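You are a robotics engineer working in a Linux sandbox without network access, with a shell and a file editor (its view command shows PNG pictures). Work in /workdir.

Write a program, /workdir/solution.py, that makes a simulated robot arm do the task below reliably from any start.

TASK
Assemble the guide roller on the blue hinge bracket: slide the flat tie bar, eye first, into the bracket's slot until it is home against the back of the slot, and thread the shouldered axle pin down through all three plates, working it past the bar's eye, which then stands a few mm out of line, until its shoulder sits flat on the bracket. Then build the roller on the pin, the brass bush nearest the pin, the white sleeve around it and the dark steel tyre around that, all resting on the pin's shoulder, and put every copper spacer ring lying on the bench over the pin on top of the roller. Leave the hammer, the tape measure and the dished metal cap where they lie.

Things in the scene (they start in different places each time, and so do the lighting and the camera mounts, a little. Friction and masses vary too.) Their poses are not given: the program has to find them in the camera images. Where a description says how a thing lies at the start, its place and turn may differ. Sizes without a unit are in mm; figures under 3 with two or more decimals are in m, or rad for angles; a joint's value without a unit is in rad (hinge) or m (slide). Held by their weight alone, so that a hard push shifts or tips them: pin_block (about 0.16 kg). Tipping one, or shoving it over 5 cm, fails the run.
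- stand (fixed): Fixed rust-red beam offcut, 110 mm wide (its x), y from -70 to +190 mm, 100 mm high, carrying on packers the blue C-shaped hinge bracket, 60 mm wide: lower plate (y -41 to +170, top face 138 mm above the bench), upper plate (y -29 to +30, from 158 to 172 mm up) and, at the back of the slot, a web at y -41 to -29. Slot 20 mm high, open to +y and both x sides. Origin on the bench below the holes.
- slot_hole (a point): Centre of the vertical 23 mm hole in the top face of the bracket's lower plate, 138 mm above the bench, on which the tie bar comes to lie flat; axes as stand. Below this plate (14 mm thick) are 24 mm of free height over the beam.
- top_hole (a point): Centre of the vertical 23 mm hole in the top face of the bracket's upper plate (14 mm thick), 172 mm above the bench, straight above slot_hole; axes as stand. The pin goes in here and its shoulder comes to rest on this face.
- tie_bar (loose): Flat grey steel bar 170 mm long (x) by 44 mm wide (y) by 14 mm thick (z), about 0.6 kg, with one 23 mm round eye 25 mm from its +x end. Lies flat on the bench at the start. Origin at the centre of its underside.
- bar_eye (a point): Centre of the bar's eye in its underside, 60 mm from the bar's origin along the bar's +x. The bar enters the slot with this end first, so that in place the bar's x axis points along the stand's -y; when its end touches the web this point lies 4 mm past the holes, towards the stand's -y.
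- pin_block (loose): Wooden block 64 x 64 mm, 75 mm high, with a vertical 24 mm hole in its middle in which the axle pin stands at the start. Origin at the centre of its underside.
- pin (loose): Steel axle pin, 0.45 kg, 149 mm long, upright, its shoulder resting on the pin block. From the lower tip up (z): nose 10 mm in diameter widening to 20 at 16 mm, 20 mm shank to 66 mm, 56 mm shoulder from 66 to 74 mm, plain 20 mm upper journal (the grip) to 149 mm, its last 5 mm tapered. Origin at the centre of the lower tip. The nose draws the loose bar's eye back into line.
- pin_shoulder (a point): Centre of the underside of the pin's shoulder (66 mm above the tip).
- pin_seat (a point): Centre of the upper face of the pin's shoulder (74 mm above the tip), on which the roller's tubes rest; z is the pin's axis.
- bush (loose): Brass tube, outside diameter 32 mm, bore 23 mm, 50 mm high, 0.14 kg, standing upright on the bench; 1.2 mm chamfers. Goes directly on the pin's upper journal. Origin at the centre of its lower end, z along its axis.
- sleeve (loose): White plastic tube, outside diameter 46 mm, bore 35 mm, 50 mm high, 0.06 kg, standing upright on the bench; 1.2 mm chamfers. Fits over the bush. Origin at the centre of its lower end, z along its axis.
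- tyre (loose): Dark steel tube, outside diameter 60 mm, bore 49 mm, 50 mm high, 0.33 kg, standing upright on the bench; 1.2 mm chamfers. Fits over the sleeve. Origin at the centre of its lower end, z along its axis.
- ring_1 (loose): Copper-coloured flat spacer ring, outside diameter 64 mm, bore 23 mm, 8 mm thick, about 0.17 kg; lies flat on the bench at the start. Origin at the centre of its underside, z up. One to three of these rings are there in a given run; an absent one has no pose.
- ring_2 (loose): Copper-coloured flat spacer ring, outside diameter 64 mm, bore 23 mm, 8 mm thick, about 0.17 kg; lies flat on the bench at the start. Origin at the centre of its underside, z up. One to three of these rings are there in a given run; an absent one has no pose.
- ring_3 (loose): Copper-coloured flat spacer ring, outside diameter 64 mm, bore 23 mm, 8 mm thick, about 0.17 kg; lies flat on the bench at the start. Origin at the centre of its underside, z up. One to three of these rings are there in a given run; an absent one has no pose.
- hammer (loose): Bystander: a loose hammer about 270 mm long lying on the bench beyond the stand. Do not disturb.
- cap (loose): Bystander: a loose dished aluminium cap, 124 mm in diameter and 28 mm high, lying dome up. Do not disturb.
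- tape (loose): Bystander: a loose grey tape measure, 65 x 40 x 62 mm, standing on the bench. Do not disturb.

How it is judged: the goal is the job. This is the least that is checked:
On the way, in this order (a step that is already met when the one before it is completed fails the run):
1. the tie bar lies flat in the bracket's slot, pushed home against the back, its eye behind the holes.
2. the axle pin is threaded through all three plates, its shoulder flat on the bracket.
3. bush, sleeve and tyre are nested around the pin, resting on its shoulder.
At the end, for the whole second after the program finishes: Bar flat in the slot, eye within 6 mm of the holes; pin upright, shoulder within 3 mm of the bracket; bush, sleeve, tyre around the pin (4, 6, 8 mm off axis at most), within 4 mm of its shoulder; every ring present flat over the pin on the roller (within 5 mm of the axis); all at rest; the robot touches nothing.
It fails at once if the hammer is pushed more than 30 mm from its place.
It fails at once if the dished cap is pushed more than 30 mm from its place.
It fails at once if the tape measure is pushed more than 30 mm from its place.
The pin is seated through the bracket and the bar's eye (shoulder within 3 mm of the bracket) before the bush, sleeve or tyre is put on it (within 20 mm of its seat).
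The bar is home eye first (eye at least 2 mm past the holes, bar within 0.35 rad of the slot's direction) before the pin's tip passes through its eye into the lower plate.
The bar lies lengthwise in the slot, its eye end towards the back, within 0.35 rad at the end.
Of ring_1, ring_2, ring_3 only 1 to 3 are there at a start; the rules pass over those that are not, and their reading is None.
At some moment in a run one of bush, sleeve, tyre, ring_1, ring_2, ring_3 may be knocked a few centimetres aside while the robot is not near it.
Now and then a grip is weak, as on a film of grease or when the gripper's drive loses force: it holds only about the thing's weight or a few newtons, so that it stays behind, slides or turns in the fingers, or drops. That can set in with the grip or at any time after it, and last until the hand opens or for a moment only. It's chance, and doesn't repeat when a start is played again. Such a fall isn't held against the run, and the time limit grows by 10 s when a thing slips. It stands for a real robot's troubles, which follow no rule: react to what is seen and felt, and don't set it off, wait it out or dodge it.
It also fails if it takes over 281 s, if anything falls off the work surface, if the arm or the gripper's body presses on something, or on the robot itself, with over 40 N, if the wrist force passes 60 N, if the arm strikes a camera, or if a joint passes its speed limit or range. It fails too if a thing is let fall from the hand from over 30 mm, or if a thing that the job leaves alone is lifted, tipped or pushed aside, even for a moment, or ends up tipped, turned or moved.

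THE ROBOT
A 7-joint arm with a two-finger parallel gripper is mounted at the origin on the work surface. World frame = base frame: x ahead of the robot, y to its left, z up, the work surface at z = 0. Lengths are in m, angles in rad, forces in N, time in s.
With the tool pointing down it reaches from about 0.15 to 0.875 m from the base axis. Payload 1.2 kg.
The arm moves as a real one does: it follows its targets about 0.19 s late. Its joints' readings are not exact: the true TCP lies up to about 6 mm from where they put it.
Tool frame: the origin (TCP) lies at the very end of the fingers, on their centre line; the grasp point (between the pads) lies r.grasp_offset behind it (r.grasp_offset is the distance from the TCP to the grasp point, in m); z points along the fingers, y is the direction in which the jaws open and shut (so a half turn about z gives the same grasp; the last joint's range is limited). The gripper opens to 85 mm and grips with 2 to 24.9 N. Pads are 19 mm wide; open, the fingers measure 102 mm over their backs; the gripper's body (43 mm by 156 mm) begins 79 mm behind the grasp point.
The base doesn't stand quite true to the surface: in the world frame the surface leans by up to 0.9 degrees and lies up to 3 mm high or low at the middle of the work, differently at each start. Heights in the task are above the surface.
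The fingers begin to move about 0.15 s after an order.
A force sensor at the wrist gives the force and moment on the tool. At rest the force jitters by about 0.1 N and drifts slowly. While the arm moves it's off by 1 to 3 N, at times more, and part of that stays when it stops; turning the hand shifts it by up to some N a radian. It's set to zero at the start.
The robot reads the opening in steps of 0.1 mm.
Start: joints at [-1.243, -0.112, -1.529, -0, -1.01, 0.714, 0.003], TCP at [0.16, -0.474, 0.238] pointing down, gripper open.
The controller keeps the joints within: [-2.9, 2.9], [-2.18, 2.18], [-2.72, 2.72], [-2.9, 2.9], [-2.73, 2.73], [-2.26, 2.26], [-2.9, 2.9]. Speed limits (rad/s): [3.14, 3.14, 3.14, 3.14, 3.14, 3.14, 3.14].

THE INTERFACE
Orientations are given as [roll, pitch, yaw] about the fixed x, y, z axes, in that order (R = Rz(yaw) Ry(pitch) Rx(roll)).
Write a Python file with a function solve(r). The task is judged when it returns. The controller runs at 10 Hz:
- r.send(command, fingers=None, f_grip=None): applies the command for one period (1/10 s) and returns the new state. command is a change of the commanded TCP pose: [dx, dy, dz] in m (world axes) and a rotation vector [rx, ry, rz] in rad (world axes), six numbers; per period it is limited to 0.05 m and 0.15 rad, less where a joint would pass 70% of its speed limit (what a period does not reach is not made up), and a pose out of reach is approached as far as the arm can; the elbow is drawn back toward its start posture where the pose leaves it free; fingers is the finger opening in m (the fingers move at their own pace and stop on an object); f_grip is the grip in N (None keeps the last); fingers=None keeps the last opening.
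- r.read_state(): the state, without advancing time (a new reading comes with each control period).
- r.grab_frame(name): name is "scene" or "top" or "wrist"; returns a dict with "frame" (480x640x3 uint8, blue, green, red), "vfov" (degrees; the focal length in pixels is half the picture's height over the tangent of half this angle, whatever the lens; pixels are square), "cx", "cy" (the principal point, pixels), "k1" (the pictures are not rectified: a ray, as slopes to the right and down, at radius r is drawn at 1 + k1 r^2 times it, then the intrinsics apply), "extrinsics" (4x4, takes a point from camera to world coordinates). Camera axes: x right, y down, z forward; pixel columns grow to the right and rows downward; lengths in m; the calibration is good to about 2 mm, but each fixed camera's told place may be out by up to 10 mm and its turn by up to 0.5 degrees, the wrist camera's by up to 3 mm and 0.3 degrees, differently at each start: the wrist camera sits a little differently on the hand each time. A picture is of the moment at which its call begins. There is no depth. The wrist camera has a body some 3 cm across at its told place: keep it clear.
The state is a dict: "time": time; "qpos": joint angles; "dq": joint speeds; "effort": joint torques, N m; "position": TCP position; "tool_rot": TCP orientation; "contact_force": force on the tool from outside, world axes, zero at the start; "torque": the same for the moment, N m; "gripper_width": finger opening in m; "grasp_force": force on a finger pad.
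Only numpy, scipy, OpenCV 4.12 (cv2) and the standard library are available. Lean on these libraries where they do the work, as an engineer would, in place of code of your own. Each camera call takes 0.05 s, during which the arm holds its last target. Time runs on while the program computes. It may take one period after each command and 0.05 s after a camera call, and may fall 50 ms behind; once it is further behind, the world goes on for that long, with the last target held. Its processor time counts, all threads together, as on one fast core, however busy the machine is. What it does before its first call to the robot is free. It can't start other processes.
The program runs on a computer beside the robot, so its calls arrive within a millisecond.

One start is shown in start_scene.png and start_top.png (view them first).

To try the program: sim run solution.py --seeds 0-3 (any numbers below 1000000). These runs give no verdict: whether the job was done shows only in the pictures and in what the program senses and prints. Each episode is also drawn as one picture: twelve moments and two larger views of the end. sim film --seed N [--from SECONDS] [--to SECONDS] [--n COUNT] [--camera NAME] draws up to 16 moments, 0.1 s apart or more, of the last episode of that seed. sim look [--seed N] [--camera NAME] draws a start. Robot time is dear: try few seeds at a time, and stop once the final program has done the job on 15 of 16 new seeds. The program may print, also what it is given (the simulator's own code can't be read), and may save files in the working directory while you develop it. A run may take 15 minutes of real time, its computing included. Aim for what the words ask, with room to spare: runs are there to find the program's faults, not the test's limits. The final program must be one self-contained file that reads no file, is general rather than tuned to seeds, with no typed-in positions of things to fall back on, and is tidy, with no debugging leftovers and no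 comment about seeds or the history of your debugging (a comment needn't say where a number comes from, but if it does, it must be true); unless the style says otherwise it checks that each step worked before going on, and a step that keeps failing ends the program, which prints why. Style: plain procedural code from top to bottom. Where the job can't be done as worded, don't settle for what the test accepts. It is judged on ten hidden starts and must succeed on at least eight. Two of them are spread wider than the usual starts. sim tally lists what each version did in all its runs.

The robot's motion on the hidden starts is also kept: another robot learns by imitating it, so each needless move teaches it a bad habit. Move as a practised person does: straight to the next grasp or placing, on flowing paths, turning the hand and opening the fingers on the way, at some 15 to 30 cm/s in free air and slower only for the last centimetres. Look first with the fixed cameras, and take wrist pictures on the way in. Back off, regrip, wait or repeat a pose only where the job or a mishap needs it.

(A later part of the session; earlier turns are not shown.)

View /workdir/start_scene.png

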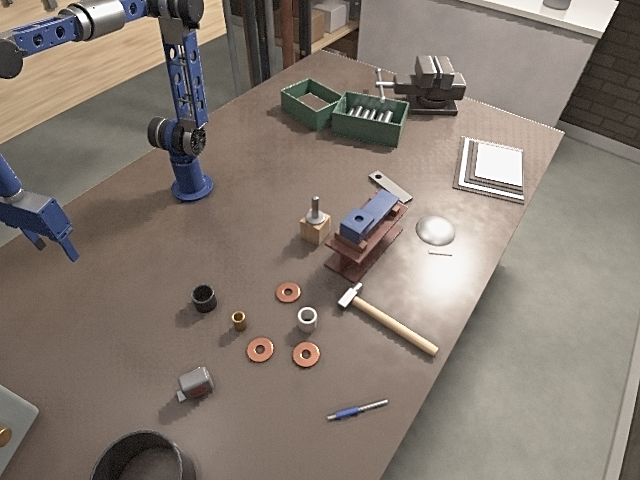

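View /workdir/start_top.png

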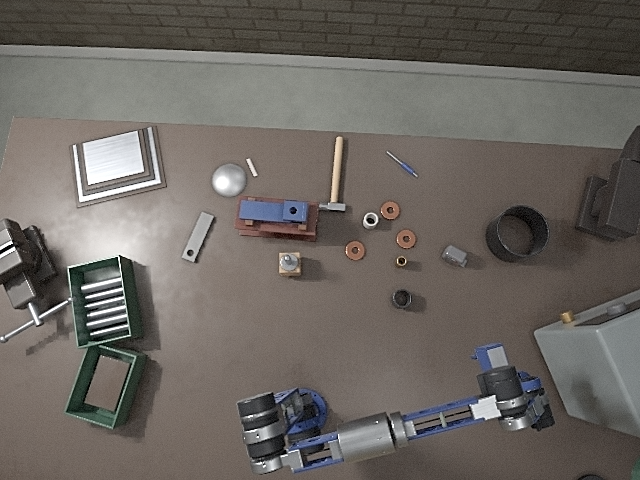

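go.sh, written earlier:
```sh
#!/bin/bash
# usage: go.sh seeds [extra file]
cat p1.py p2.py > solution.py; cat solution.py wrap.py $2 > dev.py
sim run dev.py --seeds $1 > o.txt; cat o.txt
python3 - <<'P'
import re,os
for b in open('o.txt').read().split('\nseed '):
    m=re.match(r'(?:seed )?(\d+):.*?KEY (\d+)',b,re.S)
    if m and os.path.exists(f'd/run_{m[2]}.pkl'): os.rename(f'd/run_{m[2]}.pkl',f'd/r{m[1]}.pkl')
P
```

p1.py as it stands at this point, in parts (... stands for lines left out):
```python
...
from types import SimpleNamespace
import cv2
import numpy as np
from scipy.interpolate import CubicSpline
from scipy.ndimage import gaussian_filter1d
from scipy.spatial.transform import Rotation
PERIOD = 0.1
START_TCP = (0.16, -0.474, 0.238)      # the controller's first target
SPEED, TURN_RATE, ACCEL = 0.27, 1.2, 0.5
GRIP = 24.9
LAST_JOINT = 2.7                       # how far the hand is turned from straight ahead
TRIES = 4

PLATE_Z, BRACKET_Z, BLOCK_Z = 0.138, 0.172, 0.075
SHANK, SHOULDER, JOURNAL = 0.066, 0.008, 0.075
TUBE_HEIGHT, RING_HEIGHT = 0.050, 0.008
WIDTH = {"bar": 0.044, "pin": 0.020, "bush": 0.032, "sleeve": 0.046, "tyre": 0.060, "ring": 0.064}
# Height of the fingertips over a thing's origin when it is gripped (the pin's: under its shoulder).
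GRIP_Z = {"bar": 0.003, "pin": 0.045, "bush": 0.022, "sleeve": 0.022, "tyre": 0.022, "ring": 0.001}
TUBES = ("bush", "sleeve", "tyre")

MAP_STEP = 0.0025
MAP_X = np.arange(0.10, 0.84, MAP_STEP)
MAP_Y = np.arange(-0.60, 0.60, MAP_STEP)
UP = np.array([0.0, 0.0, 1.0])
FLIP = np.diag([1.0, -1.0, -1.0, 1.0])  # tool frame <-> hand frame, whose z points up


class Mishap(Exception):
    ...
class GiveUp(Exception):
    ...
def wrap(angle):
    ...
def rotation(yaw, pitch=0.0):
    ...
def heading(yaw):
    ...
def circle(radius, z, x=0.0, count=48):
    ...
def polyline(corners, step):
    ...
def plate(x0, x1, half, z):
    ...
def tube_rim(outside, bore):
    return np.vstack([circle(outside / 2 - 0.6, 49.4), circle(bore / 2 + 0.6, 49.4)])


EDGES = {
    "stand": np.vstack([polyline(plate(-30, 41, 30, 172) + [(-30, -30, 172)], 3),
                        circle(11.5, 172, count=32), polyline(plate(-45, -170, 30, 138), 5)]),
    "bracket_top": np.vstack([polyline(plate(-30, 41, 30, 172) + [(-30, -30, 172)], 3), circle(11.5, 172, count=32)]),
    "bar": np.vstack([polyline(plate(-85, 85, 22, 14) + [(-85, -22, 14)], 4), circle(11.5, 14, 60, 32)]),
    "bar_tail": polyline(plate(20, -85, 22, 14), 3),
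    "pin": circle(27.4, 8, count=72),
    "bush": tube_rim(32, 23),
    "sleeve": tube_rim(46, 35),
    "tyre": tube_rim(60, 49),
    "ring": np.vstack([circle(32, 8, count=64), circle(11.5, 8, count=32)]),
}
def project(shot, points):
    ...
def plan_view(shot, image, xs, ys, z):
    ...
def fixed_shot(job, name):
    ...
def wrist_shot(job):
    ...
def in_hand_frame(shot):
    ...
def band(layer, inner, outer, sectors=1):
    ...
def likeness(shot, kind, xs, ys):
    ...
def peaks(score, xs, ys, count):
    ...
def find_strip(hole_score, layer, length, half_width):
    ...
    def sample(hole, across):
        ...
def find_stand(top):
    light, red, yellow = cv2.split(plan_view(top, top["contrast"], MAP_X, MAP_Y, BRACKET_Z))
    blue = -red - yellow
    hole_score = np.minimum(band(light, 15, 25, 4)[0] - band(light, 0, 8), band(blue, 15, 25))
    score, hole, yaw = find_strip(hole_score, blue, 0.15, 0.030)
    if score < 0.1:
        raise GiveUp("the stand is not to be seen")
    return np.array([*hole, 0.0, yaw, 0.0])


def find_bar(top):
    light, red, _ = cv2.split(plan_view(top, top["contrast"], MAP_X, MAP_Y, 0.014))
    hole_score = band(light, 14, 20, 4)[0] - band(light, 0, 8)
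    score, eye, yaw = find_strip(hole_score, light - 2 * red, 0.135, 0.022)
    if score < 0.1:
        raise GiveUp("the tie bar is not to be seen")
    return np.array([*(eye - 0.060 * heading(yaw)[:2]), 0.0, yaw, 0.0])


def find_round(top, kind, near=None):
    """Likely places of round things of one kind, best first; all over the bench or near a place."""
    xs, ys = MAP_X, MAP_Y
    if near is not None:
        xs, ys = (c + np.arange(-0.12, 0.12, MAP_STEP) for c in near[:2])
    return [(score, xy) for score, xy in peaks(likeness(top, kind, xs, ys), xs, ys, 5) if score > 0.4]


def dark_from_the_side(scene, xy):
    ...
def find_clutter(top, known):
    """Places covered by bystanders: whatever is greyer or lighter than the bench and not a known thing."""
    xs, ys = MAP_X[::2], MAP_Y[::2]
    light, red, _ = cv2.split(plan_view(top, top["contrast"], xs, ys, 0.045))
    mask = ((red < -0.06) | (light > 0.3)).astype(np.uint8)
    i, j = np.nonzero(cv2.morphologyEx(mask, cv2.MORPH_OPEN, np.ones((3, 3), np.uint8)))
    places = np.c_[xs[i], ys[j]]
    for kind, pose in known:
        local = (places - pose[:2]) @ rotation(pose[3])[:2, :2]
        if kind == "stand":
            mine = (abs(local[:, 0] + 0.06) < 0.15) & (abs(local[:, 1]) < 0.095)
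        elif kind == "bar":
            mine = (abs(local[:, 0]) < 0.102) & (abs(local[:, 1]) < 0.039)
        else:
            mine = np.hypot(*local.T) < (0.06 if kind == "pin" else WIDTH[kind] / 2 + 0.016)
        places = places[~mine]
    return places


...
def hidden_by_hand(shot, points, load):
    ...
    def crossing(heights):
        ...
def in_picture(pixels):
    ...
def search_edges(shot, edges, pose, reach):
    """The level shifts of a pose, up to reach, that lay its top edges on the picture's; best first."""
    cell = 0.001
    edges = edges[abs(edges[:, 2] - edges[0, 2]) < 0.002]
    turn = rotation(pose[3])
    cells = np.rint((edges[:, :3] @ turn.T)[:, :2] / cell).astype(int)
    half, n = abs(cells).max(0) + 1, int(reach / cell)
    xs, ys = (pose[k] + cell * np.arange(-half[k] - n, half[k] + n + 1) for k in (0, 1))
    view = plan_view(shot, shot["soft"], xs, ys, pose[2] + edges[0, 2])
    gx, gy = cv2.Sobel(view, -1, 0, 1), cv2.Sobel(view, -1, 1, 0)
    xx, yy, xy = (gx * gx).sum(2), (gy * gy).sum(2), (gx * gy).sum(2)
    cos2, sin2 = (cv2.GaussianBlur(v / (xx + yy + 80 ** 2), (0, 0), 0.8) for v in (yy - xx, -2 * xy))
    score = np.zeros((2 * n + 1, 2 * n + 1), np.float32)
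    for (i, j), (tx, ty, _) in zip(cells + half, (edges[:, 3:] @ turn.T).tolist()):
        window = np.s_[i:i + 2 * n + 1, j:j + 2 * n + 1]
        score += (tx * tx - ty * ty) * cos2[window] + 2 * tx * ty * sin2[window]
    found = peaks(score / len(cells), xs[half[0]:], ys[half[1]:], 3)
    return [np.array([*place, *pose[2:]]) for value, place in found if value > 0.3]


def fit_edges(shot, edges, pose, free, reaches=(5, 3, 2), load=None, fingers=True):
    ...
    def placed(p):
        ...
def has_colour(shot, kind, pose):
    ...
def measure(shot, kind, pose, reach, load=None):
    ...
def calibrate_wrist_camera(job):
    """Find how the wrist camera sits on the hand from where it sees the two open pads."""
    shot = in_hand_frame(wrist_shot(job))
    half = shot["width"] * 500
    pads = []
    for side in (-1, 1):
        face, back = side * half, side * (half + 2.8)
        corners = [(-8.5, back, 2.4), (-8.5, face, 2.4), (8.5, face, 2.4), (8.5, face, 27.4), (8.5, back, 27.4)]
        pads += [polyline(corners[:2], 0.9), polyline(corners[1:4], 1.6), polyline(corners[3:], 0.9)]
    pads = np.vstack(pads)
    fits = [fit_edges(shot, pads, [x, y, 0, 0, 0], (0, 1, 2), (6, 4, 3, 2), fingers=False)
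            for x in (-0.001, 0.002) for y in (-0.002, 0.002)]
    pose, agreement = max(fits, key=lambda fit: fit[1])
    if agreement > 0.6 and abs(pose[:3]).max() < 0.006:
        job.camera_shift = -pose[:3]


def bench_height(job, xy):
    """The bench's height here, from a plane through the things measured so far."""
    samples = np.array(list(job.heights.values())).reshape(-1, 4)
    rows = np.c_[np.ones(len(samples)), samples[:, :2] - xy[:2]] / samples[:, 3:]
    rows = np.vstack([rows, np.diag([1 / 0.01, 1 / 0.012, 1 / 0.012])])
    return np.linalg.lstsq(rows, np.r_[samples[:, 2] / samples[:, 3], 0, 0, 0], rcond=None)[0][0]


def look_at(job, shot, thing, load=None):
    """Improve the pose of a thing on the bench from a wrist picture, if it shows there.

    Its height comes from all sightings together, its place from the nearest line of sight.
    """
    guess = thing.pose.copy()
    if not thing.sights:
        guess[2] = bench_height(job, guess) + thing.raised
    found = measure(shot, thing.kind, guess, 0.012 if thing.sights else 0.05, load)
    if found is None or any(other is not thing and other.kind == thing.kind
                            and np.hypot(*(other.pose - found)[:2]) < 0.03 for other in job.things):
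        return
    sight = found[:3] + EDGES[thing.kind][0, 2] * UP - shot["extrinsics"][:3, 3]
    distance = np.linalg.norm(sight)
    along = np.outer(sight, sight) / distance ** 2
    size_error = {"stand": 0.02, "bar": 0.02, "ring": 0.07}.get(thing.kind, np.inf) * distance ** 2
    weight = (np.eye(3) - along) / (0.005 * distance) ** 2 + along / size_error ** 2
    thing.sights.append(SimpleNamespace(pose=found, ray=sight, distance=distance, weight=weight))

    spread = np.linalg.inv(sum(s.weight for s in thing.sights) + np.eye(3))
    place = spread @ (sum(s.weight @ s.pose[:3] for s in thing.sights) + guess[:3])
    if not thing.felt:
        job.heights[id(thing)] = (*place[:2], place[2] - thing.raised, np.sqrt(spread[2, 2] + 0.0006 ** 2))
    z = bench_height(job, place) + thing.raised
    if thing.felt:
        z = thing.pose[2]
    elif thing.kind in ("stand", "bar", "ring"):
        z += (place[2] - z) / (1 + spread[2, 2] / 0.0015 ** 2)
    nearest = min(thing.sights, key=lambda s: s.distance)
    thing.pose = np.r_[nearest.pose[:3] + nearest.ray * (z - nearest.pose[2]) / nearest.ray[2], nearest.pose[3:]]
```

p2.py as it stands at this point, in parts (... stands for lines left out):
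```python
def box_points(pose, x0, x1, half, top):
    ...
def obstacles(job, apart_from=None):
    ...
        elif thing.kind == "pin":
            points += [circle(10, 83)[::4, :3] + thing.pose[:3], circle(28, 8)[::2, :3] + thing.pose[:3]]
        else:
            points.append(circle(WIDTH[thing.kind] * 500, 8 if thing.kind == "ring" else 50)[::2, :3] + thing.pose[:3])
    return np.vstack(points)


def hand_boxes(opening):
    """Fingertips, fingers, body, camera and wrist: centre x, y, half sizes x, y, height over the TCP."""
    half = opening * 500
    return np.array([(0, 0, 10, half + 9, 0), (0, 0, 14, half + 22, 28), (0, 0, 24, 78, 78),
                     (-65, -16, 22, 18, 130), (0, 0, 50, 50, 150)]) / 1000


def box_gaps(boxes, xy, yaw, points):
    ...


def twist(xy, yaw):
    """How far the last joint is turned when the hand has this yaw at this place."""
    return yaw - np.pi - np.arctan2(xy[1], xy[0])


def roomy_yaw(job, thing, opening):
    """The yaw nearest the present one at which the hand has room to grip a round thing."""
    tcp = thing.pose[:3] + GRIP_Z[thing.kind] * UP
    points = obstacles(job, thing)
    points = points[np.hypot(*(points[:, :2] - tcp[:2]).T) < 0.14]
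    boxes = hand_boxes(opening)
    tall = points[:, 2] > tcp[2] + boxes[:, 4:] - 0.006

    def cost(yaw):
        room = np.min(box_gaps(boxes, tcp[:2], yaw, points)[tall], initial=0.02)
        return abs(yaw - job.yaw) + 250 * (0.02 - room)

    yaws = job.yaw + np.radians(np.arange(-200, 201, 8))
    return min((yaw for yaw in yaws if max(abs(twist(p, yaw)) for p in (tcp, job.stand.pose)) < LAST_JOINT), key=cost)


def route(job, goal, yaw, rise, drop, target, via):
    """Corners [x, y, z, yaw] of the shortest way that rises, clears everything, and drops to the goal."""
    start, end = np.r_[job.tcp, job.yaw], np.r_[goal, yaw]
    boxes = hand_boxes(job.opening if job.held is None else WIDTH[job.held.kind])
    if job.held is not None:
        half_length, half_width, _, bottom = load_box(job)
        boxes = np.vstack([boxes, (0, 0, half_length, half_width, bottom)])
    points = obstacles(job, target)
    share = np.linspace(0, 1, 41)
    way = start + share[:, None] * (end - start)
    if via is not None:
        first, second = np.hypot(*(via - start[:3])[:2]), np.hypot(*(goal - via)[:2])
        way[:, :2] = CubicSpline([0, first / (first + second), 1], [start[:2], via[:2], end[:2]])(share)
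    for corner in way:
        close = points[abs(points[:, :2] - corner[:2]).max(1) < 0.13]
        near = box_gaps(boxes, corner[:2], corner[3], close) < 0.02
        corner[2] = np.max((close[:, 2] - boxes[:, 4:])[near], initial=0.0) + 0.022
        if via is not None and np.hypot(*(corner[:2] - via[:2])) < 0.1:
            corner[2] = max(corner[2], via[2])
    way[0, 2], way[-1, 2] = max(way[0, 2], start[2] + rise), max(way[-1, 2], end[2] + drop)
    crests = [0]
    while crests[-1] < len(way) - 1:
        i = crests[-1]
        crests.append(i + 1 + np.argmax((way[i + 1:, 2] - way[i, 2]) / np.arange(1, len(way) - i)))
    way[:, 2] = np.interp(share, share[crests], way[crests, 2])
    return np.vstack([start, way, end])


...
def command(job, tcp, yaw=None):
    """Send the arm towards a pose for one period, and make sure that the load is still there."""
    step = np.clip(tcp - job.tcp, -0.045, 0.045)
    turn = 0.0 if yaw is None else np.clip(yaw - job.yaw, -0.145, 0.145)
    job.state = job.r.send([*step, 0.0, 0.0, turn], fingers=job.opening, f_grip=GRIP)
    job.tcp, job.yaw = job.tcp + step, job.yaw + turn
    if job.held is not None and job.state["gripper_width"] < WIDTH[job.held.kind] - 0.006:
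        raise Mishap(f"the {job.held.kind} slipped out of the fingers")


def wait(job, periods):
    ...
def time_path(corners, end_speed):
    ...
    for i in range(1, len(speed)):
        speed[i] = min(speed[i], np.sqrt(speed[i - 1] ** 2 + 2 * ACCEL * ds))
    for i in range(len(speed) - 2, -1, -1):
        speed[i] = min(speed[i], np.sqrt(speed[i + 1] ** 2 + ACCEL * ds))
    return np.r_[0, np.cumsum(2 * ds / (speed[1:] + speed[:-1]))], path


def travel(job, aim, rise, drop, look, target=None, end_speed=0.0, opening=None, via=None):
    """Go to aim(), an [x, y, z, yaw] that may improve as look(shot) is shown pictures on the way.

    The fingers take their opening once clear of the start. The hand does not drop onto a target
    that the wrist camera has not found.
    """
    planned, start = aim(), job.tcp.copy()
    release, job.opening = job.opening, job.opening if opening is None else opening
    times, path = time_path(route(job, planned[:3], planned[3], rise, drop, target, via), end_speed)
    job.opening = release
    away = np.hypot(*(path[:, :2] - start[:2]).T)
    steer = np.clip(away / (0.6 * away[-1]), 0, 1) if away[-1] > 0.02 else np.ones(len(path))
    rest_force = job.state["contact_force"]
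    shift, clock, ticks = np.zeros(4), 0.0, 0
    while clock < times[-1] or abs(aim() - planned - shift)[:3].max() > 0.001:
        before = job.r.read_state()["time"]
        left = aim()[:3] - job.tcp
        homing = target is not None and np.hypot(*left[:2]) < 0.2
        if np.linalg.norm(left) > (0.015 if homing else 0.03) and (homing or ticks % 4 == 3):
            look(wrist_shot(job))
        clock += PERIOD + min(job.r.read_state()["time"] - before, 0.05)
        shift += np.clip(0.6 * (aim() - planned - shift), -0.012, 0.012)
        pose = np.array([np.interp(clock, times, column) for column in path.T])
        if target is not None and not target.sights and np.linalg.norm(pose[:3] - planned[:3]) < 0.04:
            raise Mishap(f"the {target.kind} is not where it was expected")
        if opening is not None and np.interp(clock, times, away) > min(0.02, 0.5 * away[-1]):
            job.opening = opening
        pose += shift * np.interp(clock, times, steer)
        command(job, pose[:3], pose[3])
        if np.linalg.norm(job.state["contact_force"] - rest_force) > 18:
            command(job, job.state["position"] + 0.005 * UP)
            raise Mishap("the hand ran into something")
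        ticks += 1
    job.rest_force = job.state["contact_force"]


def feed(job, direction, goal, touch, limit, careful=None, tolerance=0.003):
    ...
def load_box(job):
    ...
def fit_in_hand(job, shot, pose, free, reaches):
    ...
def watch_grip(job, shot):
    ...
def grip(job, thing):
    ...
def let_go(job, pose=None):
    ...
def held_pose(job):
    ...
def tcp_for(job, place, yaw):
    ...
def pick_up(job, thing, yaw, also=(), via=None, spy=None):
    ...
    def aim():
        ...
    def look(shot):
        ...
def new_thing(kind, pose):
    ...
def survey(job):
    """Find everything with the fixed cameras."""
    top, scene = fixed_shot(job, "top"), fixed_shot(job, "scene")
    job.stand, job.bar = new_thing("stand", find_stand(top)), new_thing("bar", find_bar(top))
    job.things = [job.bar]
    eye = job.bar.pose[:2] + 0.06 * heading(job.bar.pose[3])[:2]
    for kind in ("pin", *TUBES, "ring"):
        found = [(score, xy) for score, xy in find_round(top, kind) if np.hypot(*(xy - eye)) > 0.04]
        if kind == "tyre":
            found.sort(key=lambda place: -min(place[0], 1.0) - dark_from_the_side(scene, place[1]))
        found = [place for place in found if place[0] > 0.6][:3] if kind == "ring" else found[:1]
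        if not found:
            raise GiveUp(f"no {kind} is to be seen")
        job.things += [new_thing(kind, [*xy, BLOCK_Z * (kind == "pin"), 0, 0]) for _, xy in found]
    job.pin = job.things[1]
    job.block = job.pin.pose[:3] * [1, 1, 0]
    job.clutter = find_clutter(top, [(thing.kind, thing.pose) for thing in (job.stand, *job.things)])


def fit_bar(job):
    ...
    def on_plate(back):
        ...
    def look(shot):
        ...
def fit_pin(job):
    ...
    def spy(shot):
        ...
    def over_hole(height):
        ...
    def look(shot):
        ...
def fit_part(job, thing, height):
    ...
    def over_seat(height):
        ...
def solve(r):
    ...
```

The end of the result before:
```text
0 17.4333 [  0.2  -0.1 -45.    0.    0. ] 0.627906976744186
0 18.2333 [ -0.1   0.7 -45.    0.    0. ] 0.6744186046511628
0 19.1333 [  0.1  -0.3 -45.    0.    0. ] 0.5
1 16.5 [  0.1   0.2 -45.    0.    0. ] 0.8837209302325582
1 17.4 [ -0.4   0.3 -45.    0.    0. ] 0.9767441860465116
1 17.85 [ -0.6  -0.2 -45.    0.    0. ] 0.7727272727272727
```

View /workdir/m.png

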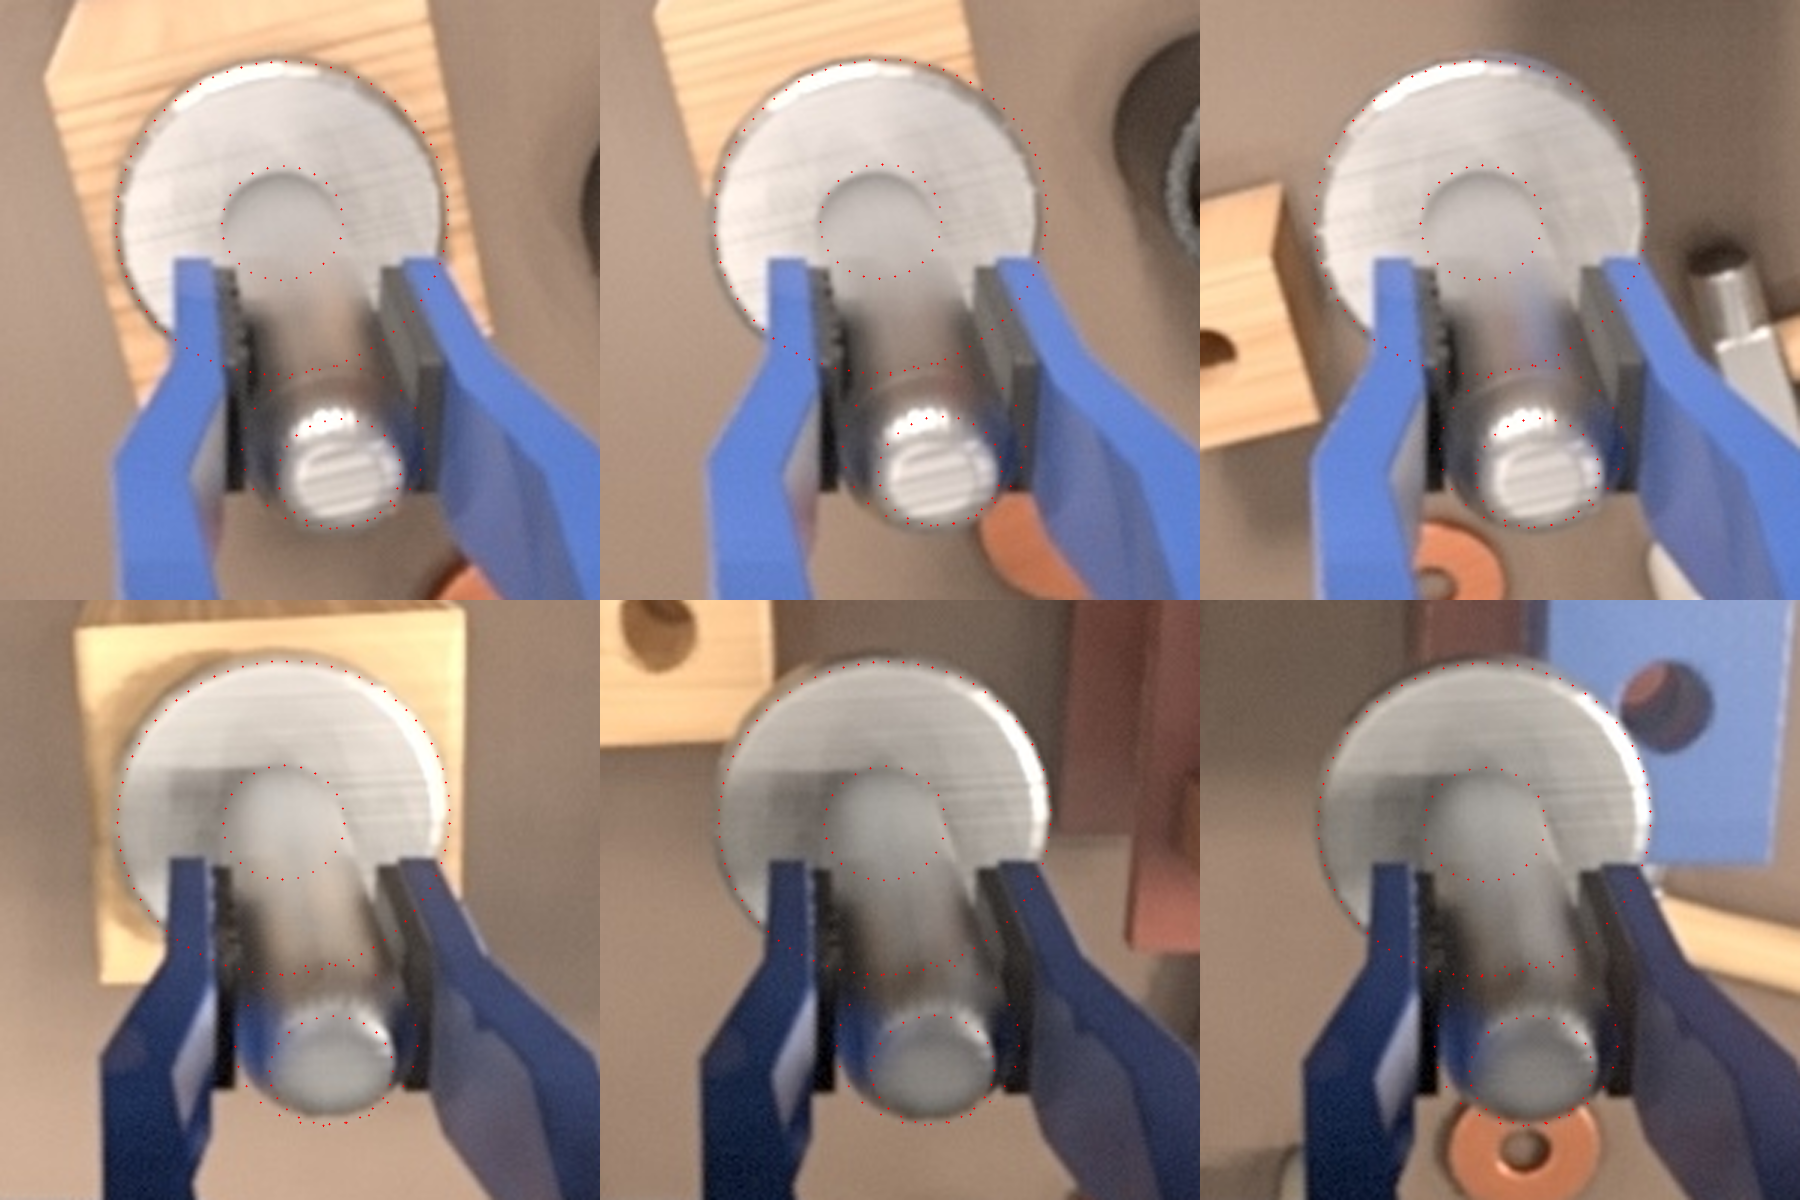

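```bash
cd /workdir; python3 - <<'E'
s=open('p1.py').read()
def rep(a,b):
    global s
    assert a in s,a
    s=s.replace(a,b)
rep("circle(32, 8, count=64), circle(11.5, 8, count=32)","circle(31.3, 8, count=64), circle(12, 8, count=32)")
rep('"ring": 0.001}','"ring": 0.0003}')
rep('''    "bracket_top": np.vstack([polyline(plate(-30, 41, 30, 172) + [(-30, -30, 172)], 3), circle(11.5, 172, count=32)]),\n''','')
s=s[:s.index('def look_at')]+'''def look_at(job, shot, thing, load=None):
    """Improve the pose of a thing from a wrist picture, if it shows there.

    Its height comes from all sightings together, its place from the nearest line of sight.
    """
    guess = thing.pose.copy()
    if thing.on_bench and not thing.sights:
        guess[2] = bench_height(job, guess) + thing.raised
    found = measure(shot, thing.kind, guess, 0.008, load) if thing.sights else None
    if found is None:
        found = measure(shot, thing.kind, guess, 0.06, load)
    if found is None or any(other is not thing and other.kind == thing.kind
                            and np.linalg.norm((other.pose - found)[:3]) < 0.03 for other in job.things):
        return
    if np.hypot(*(found - guess)[:2]) > 0.012:
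        thing.sights = []
    ray = found[:3] + EDGES[thing.kind][0, 2] * UP - shot["extrinsics"][:3, 3]
    distance = np.linalg.norm(ray)
    along = np.outer(ray, ray) / distance ** 2
    size_error = {"stand": 0.02, "bar": 0.02, "ring": 0.05}.get(thing.kind, np.inf) * distance ** 2
    weight = (np.eye(3) - along) / (0.005 * distance) ** 2 + along / size_error ** 2
    thing.sights.append(SimpleNamespace(pose=found, ray=ray, distance=distance, weight=weight))

    spread = np.linalg.inv(sum(s.weight for s in thing.sights) + np.eye(3))
    place = spread @ (sum(s.weight @ s.pose[:3] for s in thing.sights) + guess[:3])
    z = guess[2]
    if thing.on_bench:
        job.heights[id(thing)] = (*place[:2], place[2] - thing.raised, np.sqrt(spread[2, 2] + 0.0006 ** 2))
        z = bench_height(job, place) + thing.raised
    if np.isfinite(size_error):
        z += (place[2] - z) / (1 + spread[2, 2] / 0.0015 ** 2)
    nearest = min(thing.sights, key=lambda s: s.distance)
    thing.pose = np.r_[nearest.pose[:3] + nearest.ray * (z - nearest.pose[2]) / nearest.ray[2], nearest.pose[3:]]
'''
rep('''    shot = in_hand_frame(wrist_shot(job))
    half''','''    shot = in_hand_frame(wrist_shot(job))
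    shot["soft"] = (shot["soft"] + wrist_shot(job)["soft"]) / 2
    half''')
rep('''    found = peaks(score / len(cells), xs[half[0]:], ys[half[1]:], 3)
''','''    found = peaks(score / len(cells), xs[half[0]:], ys[half[1]:], 3)
''')
rep('''    xs, ys = MAP_X, MAP_Y
    if near is not None:
        xs, ys = (c + np.arange(-0.12, 0.12, MAP_STEP) for c in near[:2])
    return [(score, xy) for score, xy in peaks(likeness(top, kind, xs, ys), xs, ys, 5) if score > 0.4]''','''    xs, ys = MAP_X, MAP_Y
    if near is not None:
        xs, ys = (c + np.arange(-0.12, 0.12, MAP_STEP) for c in near[:2])
    score, rim = likeness(top, kind, xs, ys), np.s_[16:-16]
    return [place for place in peaks(score[rim, rim], xs[rim], ys[rim], 5) if place[0] > 0.4]''')
rep("MAP_X = np.arange(0.10, 0.84, MAP_STEP)","MAP_X = np.arange(0.10, 0.86, MAP_STEP)")
rep("mine = (abs(local[:, 0] + 0.06) < 0.15) & (abs(local[:, 1]) < 0.095)","mine = (abs(local[:, 0] + 0.06) < 0.135) & (abs(local[:, 1]) < 0.095)")
open('p1.py','w').write(s)

s=open('p2.py').read()
s=s[:s.index('def travel(')]+'''def travel(job, aim, rise, drop, look=None, target=None, end_speed=0.0, opening=None, via=None):
    """Go to aim(), an [x, y, z, yaw] that may improve as look(shot) is shown pictures on the way.

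    The fingers take their new opening once clear of the start. The hand does not drop onto a target
    that the wrist camera has not found; if the target has moved, it stops and False is returned.
    """
    planned, start = aim(), job.tcp.copy()
    width = max(job.state["gripper_width"], opening or 0.0)
    times, path = time_path(route(job, planned, rise, drop, width, target, via), end_speed)
    away = np.hypot(*(path[:, :2] - start[:2]).T)
    steer = np.clip(away / (0.6 * away[-1]), 0, 1) if away[-1] > 0.02 else np.ones(len(path))
    first_force = job.state["contact_force"]
    shift, clock, ticks = np.zeros(4), 0.0, 0
    while clock < times[-1] or abs(aim() - planned - shift)[:3].max() > 0.001:
        before, left = job.r.read_state()["time"], aim()[:3] - job.tcp
        homing = target is not None and np.hypot(*left[:2]) < 0.2
        if look and np.linalg.norm(left) > (0.015 if homing else 0.03) and (homing or ticks % 4 == 3):
            look(wrist_shot(job))
        clock += PERIOD + min(job.r.read_state()["time"] - before, 0.05)
        pose = np.array([np.interp(clock, times, column) for column in path.T])
        if target is not None:
            if np.hypot(*(aim() - planned)[:2]) > 0.025:
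                return False
            if not target.sights and np.linalg.norm(pose[:3] - planned[:3]) < 0.04:
                raise Mishap(f"the {target.kind} is not where it was expected")
        if opening is not None and np.interp(clock, times, away) >= min(0.02, 0.5 * away[-1]):
            job.opening = opening
        shift += np.clip(0.6 * (aim() - planned - shift), -0.012, 0.012)
        pose += shift * np.interp(clock, times, steer)
        command(job, pose[:3], pose[3])
        if np.linalg.norm(job.state["contact_force"] - first_force) > 20:
            command(job, job.state["position"] + 0.005 * UP)
            raise Mishap("the hand ran into something")
        ticks += 1
    job.rest_force = job.state["contact_force"]
    return True


def glide(job, tcp, yaw=None):
    """A short straight move."""
    times, path = time_path(np.array([[*job.tcp, job.yaw], [*tcp, job.yaw if yaw is None else yaw]]), 0.0)
    for clock in np.arange(PERIOD, times[-1] + PERIOD, PERIOD):
        pose = np.array([np.interp(clock, times, column) for column in path.T])
        command(job, pose[:3], pose[3])


def feed(job, direction, goal, touch, limit, careful=None):
    """Push towards a goal, yielding sideways, until the touch force is felt there or the limit before it.

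    It slows near the goal, and near the careful place where one thing enters another.
    Returns how far short of the goal the hand stopped, and whether it was stopped by force.
    """
    speed = 0.02
    while True:
        position, force = job.state["position"], job.state["contact_force"] - job.rest_force
        resistance, short, ahead = -force @ direction, (goal - position) @ direction, (goal - job.tcp) @ direction
        blocked = resistance > (touch if short < 0.005 else limit)
        if blocked or short < -0.006 or ahead < -0.02:
            command(job, job.tcp + (ahead - short - 0.001) * direction)
            return short, blocked
        speed = min(speed + 0.025, np.clip(3.5 * (ahead - 0.001), 0.014, 0.08))
        if careful is not None:
            entry = (careful - job.tcp) @ direction
            speed = min(speed, 0.035 + 4 * max(entry - 0.003, -entry - 0.010, 0))
        if resistance > 5:
            speed = min(speed, 0.02)
        sideways = (force + resistance * direction) * [1, 1, 0]
        sideways *= max(1 - 2.5 / (np.linalg.norm(sideways) + 1e-9), 0)
        command(job, job.tcp + speed * PERIOD * direction + np.clip(0.0001 * sideways, -0.001, 0.001))


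# ---------------------------------------------------------------- gripping

def load_box(job):
    """The held thing's half length, half width, top and bottom in the hand frame."""
    kind, z = job.held.kind, job.grip[2]
    if kind == "bar":
        return 0.085 + abs(job.grip[0]), 0.022, z + 0.014, z - 0.085 * abs(np.sin(job.grip[4]))
    if kind == "pin":
        return 0.028, 0.028, z + SHOULDER, z - SHANK
    return WIDTH[kind] / 2, WIDTH[kind] / 2, z + (RING_HEIGHT if kind == "ring" else TUBE_HEIGHT), z


def fit_in_hand(job, shot, pose, free, reaches):
    kind = job.held.kind
    journal = (0.01, 0.01, pose[2] + SHOULDER + JOURNAL, pose[2] + 0.012) if kind == "pin" else None
    return fit_edges(in_hand_frame(shot), EDGES[kind], pose, free, reaches, journal)


def watch_grip(job, shot):
    """Follow the held thing if it slides or turns in the fingers."""
    kind = job.held.kind
    free = {"bar": (0, 2, 4), "ring": (2, 4)}.get(kind, (2,))
    pose, agreement = fit_in_hand(job, shot, job.grip, free, (8, 4, 2))
    if agreement < 0.5 and free == (2,):
        fits = [fit_in_hand(job, shot, job.grip - [0, 0, slide, 0, 0], free, (5, 3, 2)) for slide in (0.007, 0.014, 0.021)]
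        pose, agreement = max([(pose, agreement), *fits], key=lambda fit: fit[1])
    least_slide = {"bar": -np.inf, "ring": -np.inf, "pin": 0.006}.get(kind, 0.002)
    if agreement > 0.4 and job.grip[2] - pose[2] > least_slide:
        job.grip = pose


def opening_for(thing):
    return min(WIDTH[thing.kind] + 0.022, 0.085)


def grip(job, thing):
    """Close the fingers on a thing and measure how it sits in them."""
    job.opening = 0.0
    for period in range(15):
        before, pressing = job.state["gripper_width"], job.state["contact_force"][2] - job.rest_force[2] > 2.5
        command(job, job.tcp + max(job.state["position"][2] + 0.0003 - job.tcp[2], 0) * pressing * UP)
        if period >= 2 and abs(job.state["gripper_width"] - before) < 0.0005:
            break
    if abs(job.state["gripper_width"] - WIDTH[thing.kind]) > 0.005:
        raise Mishap(f"the fingers did not close on the {thing.kind}")
    shot = wrist_shot(job)
    offset = (thing.pose[:3] - shot["hand"][:3, 3]) @ shot["hand"][:3, :3]
    job.held = thing
    job.grip = np.array([offset[0], 0.0, offset[2], np.pi * round((thing.pose[3] - job.yaw) / np.pi), 0.0])
    pose, agreement = fit_in_hand(job, shot, job.grip, (0, 1), (6, 3, 2))
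    if agreement > 0.4:
        job.grip = pose


def held_pose(job):
    """Where the held thing is now."""
    return np.r_[job.state["position"] + rotation(job.yaw) @ job.grip[:3], job.yaw + job.grip[3], 0.0]


def tcp_for(job, place, yaw):
    """Where the TCP must be, at this yaw, for the held thing's origin to be at a place."""
    return place[:3] - rotation(yaw) @ (job.grip[:3] * [1, 0, 1])


def let_go(job):
    """Open the fingers just clear of the held thing."""
    thing = job.held
    thing.pose, job.held = held_pose(job), None
    job.opening = min(WIDTH[thing.kind] + 0.016, 0.085)
    for _ in range(10):
        wait(job, 1)
        if job.state["gripper_width"] > WIDTH[thing.kind] + 0.004:
            break
    job.way_out = 0.05


def regrip(job):
    """Take a fresh grip on the held thing where it rests."""
    thing = job.held
    let_go(job)
    grip(job, thing)


def pick_up(job, thing, hand_yaw, also=(), via=None):
    """Go to a thing and grip it at hand_yaw(), looking at it, and at the others named, on the way."""
    def aim():
        if thing.kind == "bar":  # at its centre of mass, which the eye shifts towards the tail
            return np.r_[thing.pose[:3] - 0.0035 * heading(thing.pose[3]) + GRIP_Z["bar"] * UP, thing.pose[3] + turn]
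        return np.r_[thing.pose[:3] + GRIP_Z[thing.kind] * UP, thing.pose[3] + turn]

    def look(shot):
        for each in (thing, *also):
            look_at(job, shot, each)

    thing.sights, drop = [], 0.11 if thing.kind == "bar" else 0.075
    for _ in range(TRIES):
        turn = hand_yaw() - thing.pose[3]
        if travel(job, aim, job.way_out, drop, look, thing, opening=opening_for(thing), via=via):
            job.way_out, thing.home = 0.05, thing.pose.copy()
            return grip(job, thing)
        job.way_out, via = 0.0, None
    raise Mishap(f"the {thing.kind} cannot be pinned down in the pictures")


def set_down(job, place):
    """Stand the held thing on the bench, or the pin in its block."""
    yaw, deep = job.yaw, SHANK * (job.held.kind == "pin")
    travel(job, lambda: np.r_[tcp_for(job, place, yaw) + (deep + 0.008) * UP, yaw], job.way_out, 0.04,
           lambda shot: watch_grip(job, shot), end_speed=0.02)
    feed(job, -UP, tcp_for(job, place, yaw), 4.0, 9.0)
    let_go(job)


# ---------------------------------------------------------------- keeping track of things

def new_thing(kind, pose):
    return SimpleNamespace(kind=kind, pose=np.array(pose, float), sights=[], on_bench=True, home=None,
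                           raised=BLOCK_Z * (kind == "pin"))


def survey(job):
    """Find everything with the fixed cameras."""
    top, scene = fixed_shot(job, "top"), fixed_shot(job, "scene")
    job.stand, job.bar = new_thing("stand", find_stand(top)), new_thing("bar", find_bar(top))
    job.things = [job.bar]
    eye = job.bar.pose[:2] + 0.06 * heading(job.bar.pose[3])[:2]
    for kind in ("pin", *TUBES, "ring"):
        found = [(score, xy) for score, xy in find_round(top, kind) if np.hypot(*(xy - eye)) > 0.04]
        if kind == "tyre":
            found.sort(key=lambda place: -min(place[0], 1.0) - dark_from_the_side(scene, place[1]))
        found = [place for place in found if place[0] > 0.6][:3] if kind == "ring" else found[:1]
        if not found:
            raise GiveUp(f"no {kind} is to be seen")
        job.things += [new_thing(kind, [*xy, BLOCK_Z * (kind == "pin"), 0, 0]) for _, xy in found]
    job.pin = job.things[1]
    job.block = job.pin.pose[:3] * [1, 1, 0]
    job.clutter = find_clutter(top, [(thing.kind, thing.pose) for thing in (job.stand, *job.things)])


def align_top_camera(job, first_places):
    """Learn the top camera's offset from the things that the wrist camera has seen too."""
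    pairs = list(zip((job.stand, *job.things), first_places))
    job.top_shift = np.median([thing.pose[:2] - first for thing, first in pairs if thing.sights], axis=0)
    job.block[:2] += job.top_shift
    for thing, _ in pairs:
        if not thing.sights:
            thing.pose[:2] += job.top_shift


def unclaimed(job, thing, places):
    """The places, as seen by the top camera, that no other thing of this kind is known to hold."""
    others = [other.pose[:2] for other in job.things if other is not thing and other.kind == thing.kind]
    places = [xy + job.top_shift for score, xy in places if score > 0.6]
    return [xy for xy in places if all(np.hypot(*(xy - other)) > 0.03 for other in others)]


def follow_knocks(job):
    """Note, with the top camera, any tube or ring that has been knocked aside."""
    top = fixed_shot(job, "top")
    for thing in job.things[2:]:
        if thing.on_bench:
            places = unclaimed(job, thing, find_round(top, thing.kind, thing.pose[:2] - job.top_shift))
            if places and all(np.hypot(*(xy - thing.pose[:2])) > 0.012 for xy in places):
                thing.pose[:2] = places[0]


def find_on_axis(job, thing, heights):
    """The pose of a thing over the bracket's hole, at whichever of these heights it shows."""
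    shot, axis = wrist_shot(job), (job.stand if thing is job.pin else job.pin).pose[:2]
    for z in heights:
        found = measure(shot, thing.kind, np.array([*axis, z, 0, 0]), 0.004)
        if found is not None and np.hypot(*(found[:2] - axis)) < 0.0045 and abs(found[2] - z) < 0.004:
            return found
    return None


def find_again(job, thing, seat):
    """Find a thing that got away. Returns True if it has fallen into its seat."""
    print("find_again", job.state["time"])
    lost_at = job.state["position"]
    job.opening, job.way_out = opening_for(thing), 0.0
    above_stand = np.hypot(*(lost_at - job.stand.pose[:3])[:2]) < 0.2 and lost_at[2] > PLATE_Z
    glide(job, np.r_[job.tcp[:2], max(job.tcp[2], seat[2] + 0.09 if above_stand else thing.raised + 0.12)])
    wait(job, 3)
    if above_stand and thing is not job.bar:
        found = find_on_axis(job, thing, seat[2] + np.arange(0, 0.08, 0.008))
        if found is not None:
            thing.pose, thing.on_bench = found, False
            return found[2] < seat[2] + 0.004
    shot, floor = wrist_shot(job), bench_height(job, lost_at)
    yaw = job.yaw + job.grip[3] if thing is job.bar and above_stand else thing.pose[3]
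    levels = {"bar": (PLATE_Z, 0.0), "ring": (PLATE_Z + 0.024, 0.1, 0.0), "pin": (BLOCK_Z,)}.get(thing.kind, (0.0,))
    for level in levels if above_stand else levels[-1:]:
        for near in (lost_at, thing.pose):
            found = measure(shot, thing.kind, np.array([*near[:2], floor + level, yaw, 0]), 0.07)
            if found is not None and unclaimed(job, thing, [(1, found[:2] - job.top_shift)]):
                thing.pose, thing.on_bench = found, level == thing.raised
                return False
    for stand_aside in (False, True):
        if stand_aside:
            aside = np.r_[START_TCP, np.pi + np.arctan2(START_TCP[1], START_TCP[0])]
            travel(job, lambda: aside, 0.03, 0.0)
            wait(job, 2)
        top = fixed_shot(job, "top")
        if thing is job.bar:
            pose = find_bar(top)
            places = [] if pose is None else [pose[:2] + job.top_shift]
            yaw = yaw if pose is None else pose[3]
        else:
            places = unclaimed(job, thing, find_round(top, thing.kind))
        if places:
            xy = min(places, key=lambda xy: np.hypot(*(xy - lost_at[:2])))
            thing.pose, thing.on_bench = np.array([*xy, bench_height(job, xy) + thing.raised, yaw, 0]), True
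            return False
    raise GiveUp(f"the {thing.kind} got away and is not to be found")


# ---------------------------------------------------------------- the steps

def bar_yaws(job):
    """The hand's yaw for gripping the bar and at the slot: little turning, the camera over the eye if it can be."""
    stand, bar = job.stand.pose, job.bar.pose
    options = [(bar[3] + np.pi * k, stand[3] + np.pi * (k + 2 * turns)) for k in range(-4, 5) for turns in range(-3, 4)]
    options = [(a, b) for a, b in options if max(abs(twist(bar, a)), abs(twist(stand, b))) < LAST_JOINT]
    return min(options, key=lambda o: 0.5 * abs(o[0] - job.yaw) + abs(o[1] - o[0]) + 0.7 * np.cos(o[0] - bar[3]))


def fit_bar(job, bar, seat):
    """Lay the tie bar on the lower plate and slide it into the slot until it is home."""
    stand = job.stand
    if bar.home is None:
        first_places = [thing.pose[:2].copy() for thing in (stand, *job.things)]
        via = stand.pose[:3] * [0.85, 0.85, 0] - 0.04 * heading(stand.pose[3]) + (BRACKET_Z + 0.08) * UP
        pick_up(job, bar, lambda: bar_yaws(job)[0], [stand, *job.things[1:]], via)
        align_top_camera(job, first_places)
    else:
        pick_up(job, bar, lambda: bar_yaws(job)[0], [stand])
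    turned = np.pi * round((bar_yaws(job)[1] - stand.pose[3]) / np.pi)

    def on_plate(back):
        """The TCP with the bar lying on the lower plate this far short of home."""
        return tcp_for(job, seat() - back * heading(stand.pose[3]), stand.pose[3] + turned)

    def look(shot):
        watch_grip(job, shot)
        look_at(job, shot, stand, load_box(job))

    if bar.on_bench:
        travel(job, lambda: np.r_[on_plate(0.072) + 0.008 * UP, stand.pose[3] + turned], 0.04, 0.03, look, end_speed=0.02)
        if not stand.sights:
            raise Mishap("the wrist camera did not find the bracket")
        if feed(job, -UP, on_plate(0.072), 6.0, 12.0)[0] > 0.006:
            raise Mishap("the bar did not come to lie on the lower plate")
        bar.on_bench = False
    else:
        glide(job, on_plate((on_plate(0) - job.tcp) @ heading(stand.pose[3])) + 0.002 * UP, stand.pose[3] + turned)
    for _ in range(TRIES):
        short, blocked = feed(job, heading(stand.pose[3]), on_plate(0), 6.0, 12.0, careful=on_plate(0.059))
        watch_grip(job, wrist_shot(job))
        gap = (on_plate(0) - job.state["position"]) @ heading(stand.pose[3])
        print("  home", short, blocked, gap)
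        if blocked and gap < 0.003:
            return let_go(job)
        if blocked:
            glide(job, job.tcp - 0.008 * heading(stand.pose[3]))
        regrip(job)
    raise GiveUp("the bar does not slide home")


def fit_over_hole(job, thing, seat):
    """Thread the pin through the plates, or put a tube or a ring over the pin, down to its seat."""
    is_pin = thing is job.pin
    if not is_pin:
        follow_knocks(job)
    pick_up(job, thing, lambda: roomy_yaw(job, thing))
    yaw = job.yaw

    # Heights over the seat: where the thing first meets the stack, where it is likeliest to catch,
    # and below which nothing is left for it to catch on.
    first = SHANK if is_pin else job.pin.pose[2] + SHOULDER + JOURNAL - seat()[2]
    catch = {"pin": SHANK - 0.026, "sleeve": TUBE_HEIGHT, "tyre": TUBE_HEIGHT}.get(thing.kind, first - 0.002)
    through = {"pin": 0.02, "ring": 0.005}.get(thing.kind, 0.03)

    def over_seat(height):
        return tcp_for(job, seat() + height * UP, yaw)

    travel(job, lambda: np.r_[over_seat(first + 0.003), yaw], 0.04 + SHANK * is_pin, 0.025,
           lambda shot: watch_grip(job, shot), end_speed=0.03)
    for nudge in NUDGES:
        if nudge != (0, 0):
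            glide(job, job.tcp + 0.008 * UP)
            glide(job, np.r_[over_seat(0)[:2] + nudge, job.tcp[2]])
        short, blocked = feed(job, -UP, over_seat(0), *((8.0, 22.0) if is_pin else (3.5, 9.0)), careful=over_seat(catch))
        print("  seat", thing.kind, round(short * 1e3, 1), blocked, job.grip[[0, 2]] * 1e3, round(job.state["time"], 1))
        if short < through:
            break
    else:
        job.way_out = first + 0.02
        raise Mishap(f"the {thing.kind} keeps catching")
    z = seat()[2]
    let_go(job)
    thing.on_bench = False
    if is_pin and abs(short) < 0.002:
        z = (z + thing.pose[2]) / 2
    thing.pose[2] = z
    job.way_out = job.pin.pose[2] + SHOULDER + JOURNAL + 0.015 - job.tcp[2]
    if find_on_axis(job, thing, [z]) is None:
        raise Mishap(f"the {thing.kind} is not seen on its seat")


def do_step(job, step, thing, seat):
    """Carry out one step, putting mishaps right and trying again."""
    for tries_left in range(TRIES, -1, -1):
        try:
            if tries_left < TRIES:
                if job.held is not None:
                    set_down(job, thing.home)
                elif find_again(job, thing, seat()):
                    return
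            return step(job, thing, seat)
        except Mishap as mishap:
            print(f"{job.state['time']:.1f} s: {mishap}")
    raise GiveUp(f"the {thing.kind} could not be fitted in {TRIES + 1} tries")


def solve(r):
    state = r.read_state()
    job = SimpleNamespace(r=r, state=state, tcp=np.array(START_TCP), yaw=state["tool_rot"][2], opening=0.085,
                          rest_force=np.zeros(3), held=None, grip=np.zeros(5), way_out=0.0,
                          camera_shift=np.zeros(3), top_shift=np.zeros(2), heights={})
    try:
        calibrate_wrist_camera(job)
        survey(job)
        stand, (bar, pin, *parts) = job.stand, job.things
        do_step(job, fit_bar, bar, lambda: stand.pose[:3] + PLATE_Z * UP - 0.056 * heading(stand.pose[3]))
        do_step(job, fit_over_hole, pin, lambda: stand.pose[:3] + BRACKET_Z * UP)
        for tube in parts[:3]:
            do_step(job, fit_over_hole, tube, lambda: pin.pose[:3] + SHOULDER * UP)
        for below, ring in enumerate(parts[3:]):
            height = SHOULDER + TUBE_HEIGHT + below * RING_HEIGHT
            do_step(job, fit_over_hole, ring, lambda: pin.pose[:3] + height * UP)
        glide(job, job.tcp + (job.way_out + 0.02) * UP)
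        print(f"Assembled, with {len(parts) - 3} spacer ring(s).")
    except GiveUp as why:
        print("Stopped:", why)
'''
rep("def roomy_yaw(job, thing, opening):","def roomy_yaw(job, thing):")
rep("boxes = hand_boxes(opening)","boxes = hand_boxes(opening_for(thing))")
rep("def route(job, goal, yaw, rise, drop, target, via):","def route(job, end, rise, drop, opening, target, via):")
rep("start, end = np.r_[job.tcp, job.yaw], np.r_[goal, yaw]","start = np.r_[job.tcp, job.yaw]")
rep("hand_boxes(job.opening if job.held is None else WIDTH[job.held.kind])","hand_boxes(opening)")
rep("(goal - via)[:2]","(end[:3] - via)[:2]")
rep('''        raise Mishap(f"the {job.held.kind} slipped out of the fingers")''','''        kind, job.held = job.held.kind, None
        raise Mishap(f"the {kind} slipped out of the fingers")''')
rep('''    job.stand, job.bar = new_thing("stand", find_stand(top)), new_thing("bar", find_bar(top))
''','''    stand, bar = find_stand(top), find_bar(top)
    if stand is None or bar is None:
        raise GiveUp("the stand or the tie bar is not to be seen")
    job.stand, job.bar = new_thing("stand", stand), new_thing("bar", bar)
''')
open('p2.py','w').write(s)
s=open('p1.py').read()
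rep('''    if score < 0.1:
        raise GiveUp("the stand is not to be seen")
    return np.array([*hole, 0.0, yaw, 0.0])''','''    return np.array([*hole, 0.0, yaw, 0.0]) if score > 0.12 else None''')
rep('''    if score < 0.1:
        raise GiveUp("the tie bar is not to be seen")
    return np.array([*(eye - 0.060 * heading(yaw)[:2]), 0.0, yaw, 0.0])''','''    return np.array([*(eye - 0.060 * heading(yaw)[:2]), 0.0, yaw, 0.0]) if score > least else None''')
rep("def find_bar(top):","def find_bar(top, least=0.12):")
rep("TRIES = 4\n","TRIES = 4\nNUDGES = ((0, 0), (0.0025, 0), (-0.0025, 0), (0, 0.0025), (0, -0.0025))\n")
open('p1.py','w').write(s)
E
sed -i 's/pose = find_bar(top)$/pose = find_bar(top, 0.12 if stand_aside else 0.3)/' p2.py
cat >> wrap.py <<'E'
    weak=[(round(s['time'],1),round(s['grasp_force'],1),round(s['gripper_width']*1e3,1)) for (c,f,s),(_,f0,s0) in zip(R.log[7:],R.log) if f==0 and f0==0 and s['grasp_force']<20]
    if weak: print('WEAK',weak[:12],len(weak))
E
time ./go.sh 1-4
```

```text
seed 1: ran (67.46 s, 1.06 s of it while the program computed)
  peaks (forces smoothed over 0.04 s; joint_speed as a share of its limit): {'wrist_N': 9.57, 'joint_speed': 0.51}
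  printed:
      home -0.001745178365869981 True -0.0015496098625925553
      seat pin 0.5 True [  0.2458 -45.7493] 20.8
      seat bush -1.4 True [  0.3891 -22.8389] 30.1
      seat sleeve -1.0 True [ -0.0714 -22.8716] 38.9
      seat tyre -1.1 True [ -0.0029 -22.7682] 48.1
      seat ring -1.0 True [-0.2376 -1.4767] 57.5
      seat ring 0.5 True [-0.0389 -1.4304] 64.8
    Assembled, with 2 spacer ring(s).
    KEY 2421742 T 66.0167
seed 2: ran (68.59 s, 1.04 s of it while the program computed)
  peaks (forces smoothed over 0.04 s; joint_speed as a share of its limit): {'wrist_N': 9.08, 'joint_speed': 0.32}
  printed:
      home -0.001257025760381131 True -0.0012470844519442967
      seat pin -6.9 False [ -0.1656 -54.7229] 21.7
      seat bush 0.1 True [  0.2747 -22.9456] 30.5
      seat sleeve 3.0 True [ -0.3247 -22.7651] 40.5
      seat tyre 2.0 True [ -0.4617 -22.8062] 49.7
      seat ring 1.7 True [-0.0719 -0.8841] 58.5
      seat ring 1.4 True [-0.6232 -1.3203] 65.9
    Assembled, with 2 spacer ring(s).
    KEY 2210228 T 67.1333
seed 3: ran (73.53 s, 1.12 s of it while the program computed)
  peaks (forces smoothed over 0.04 s; joint_speed as a share of its limit): {'wrist_N': 8.07, 'joint_speed': 0.38}
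  printed:
      home -0.0009132904494776875 True -0.0008996718904580625
      seat pin -6.2 False [  0.0103 -58.675 ] 22.1
      seat bush -0.1 True [ -0.0172 -22.9758] 30.3
      seat sleeve 0.8 True [ -0.5679 -22.8565] 39.1
      seat tyre 1.0 True [  0.0975 -22.7965] 47.8
      seat ring 0.2 True [-0.5068 -0.8463] 55.4
      seat ring 0.8 True [-0.5571 -0.6391] 62.7
      seat ring 0.3 True [-0.1407 -0.5597] 70.9
    Assembled, with 3 spacer ring(s).
    KEY 2307239 T 72.0417
seed 4: ran (70.15 s, 1.0 s of it while the program computed)
  peaks (forces smoothed over 0.04 s; joint_speed as a share of its limit): {'wrist_N': 9.27, 'joint_speed': 0.25}
  printed:
      home -0.001810093768306437 True -0.0018197924233346867
      seat pin -7.0 False [  0.0029 -58.2195] 21.6
      seat bush 0.1 True [  0.1336 -22.8905] 31.2
      seat sleeve 0.7 True [ -0.0833 -22.8823] 40.6
      seat tyre 1.9 True [ -0.2964 -22.7892] 50.5
      seat ring 1.2 True [ 0.1493 -0.822 ] 60.0
      seat ring 2.2 True [-0.2276 -0.702 ] 67.5
    Assembled, with 2 spacer ring(s).
    KEY 2545071 T 68.7083
seed 1 drawn, picture: /workdir/pics/film_39_1.png
seed 2 drawn, picture: /workdir/pics/film_39_2.png
seed 3 drawn, picture: /workdir/pics/film_39_3.png
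seed 4 drawn, picture: /workdir/pics/film_39_4.png
4 run

real	3m24.277s
user	0m0.045s
sys	0m0.015s
```

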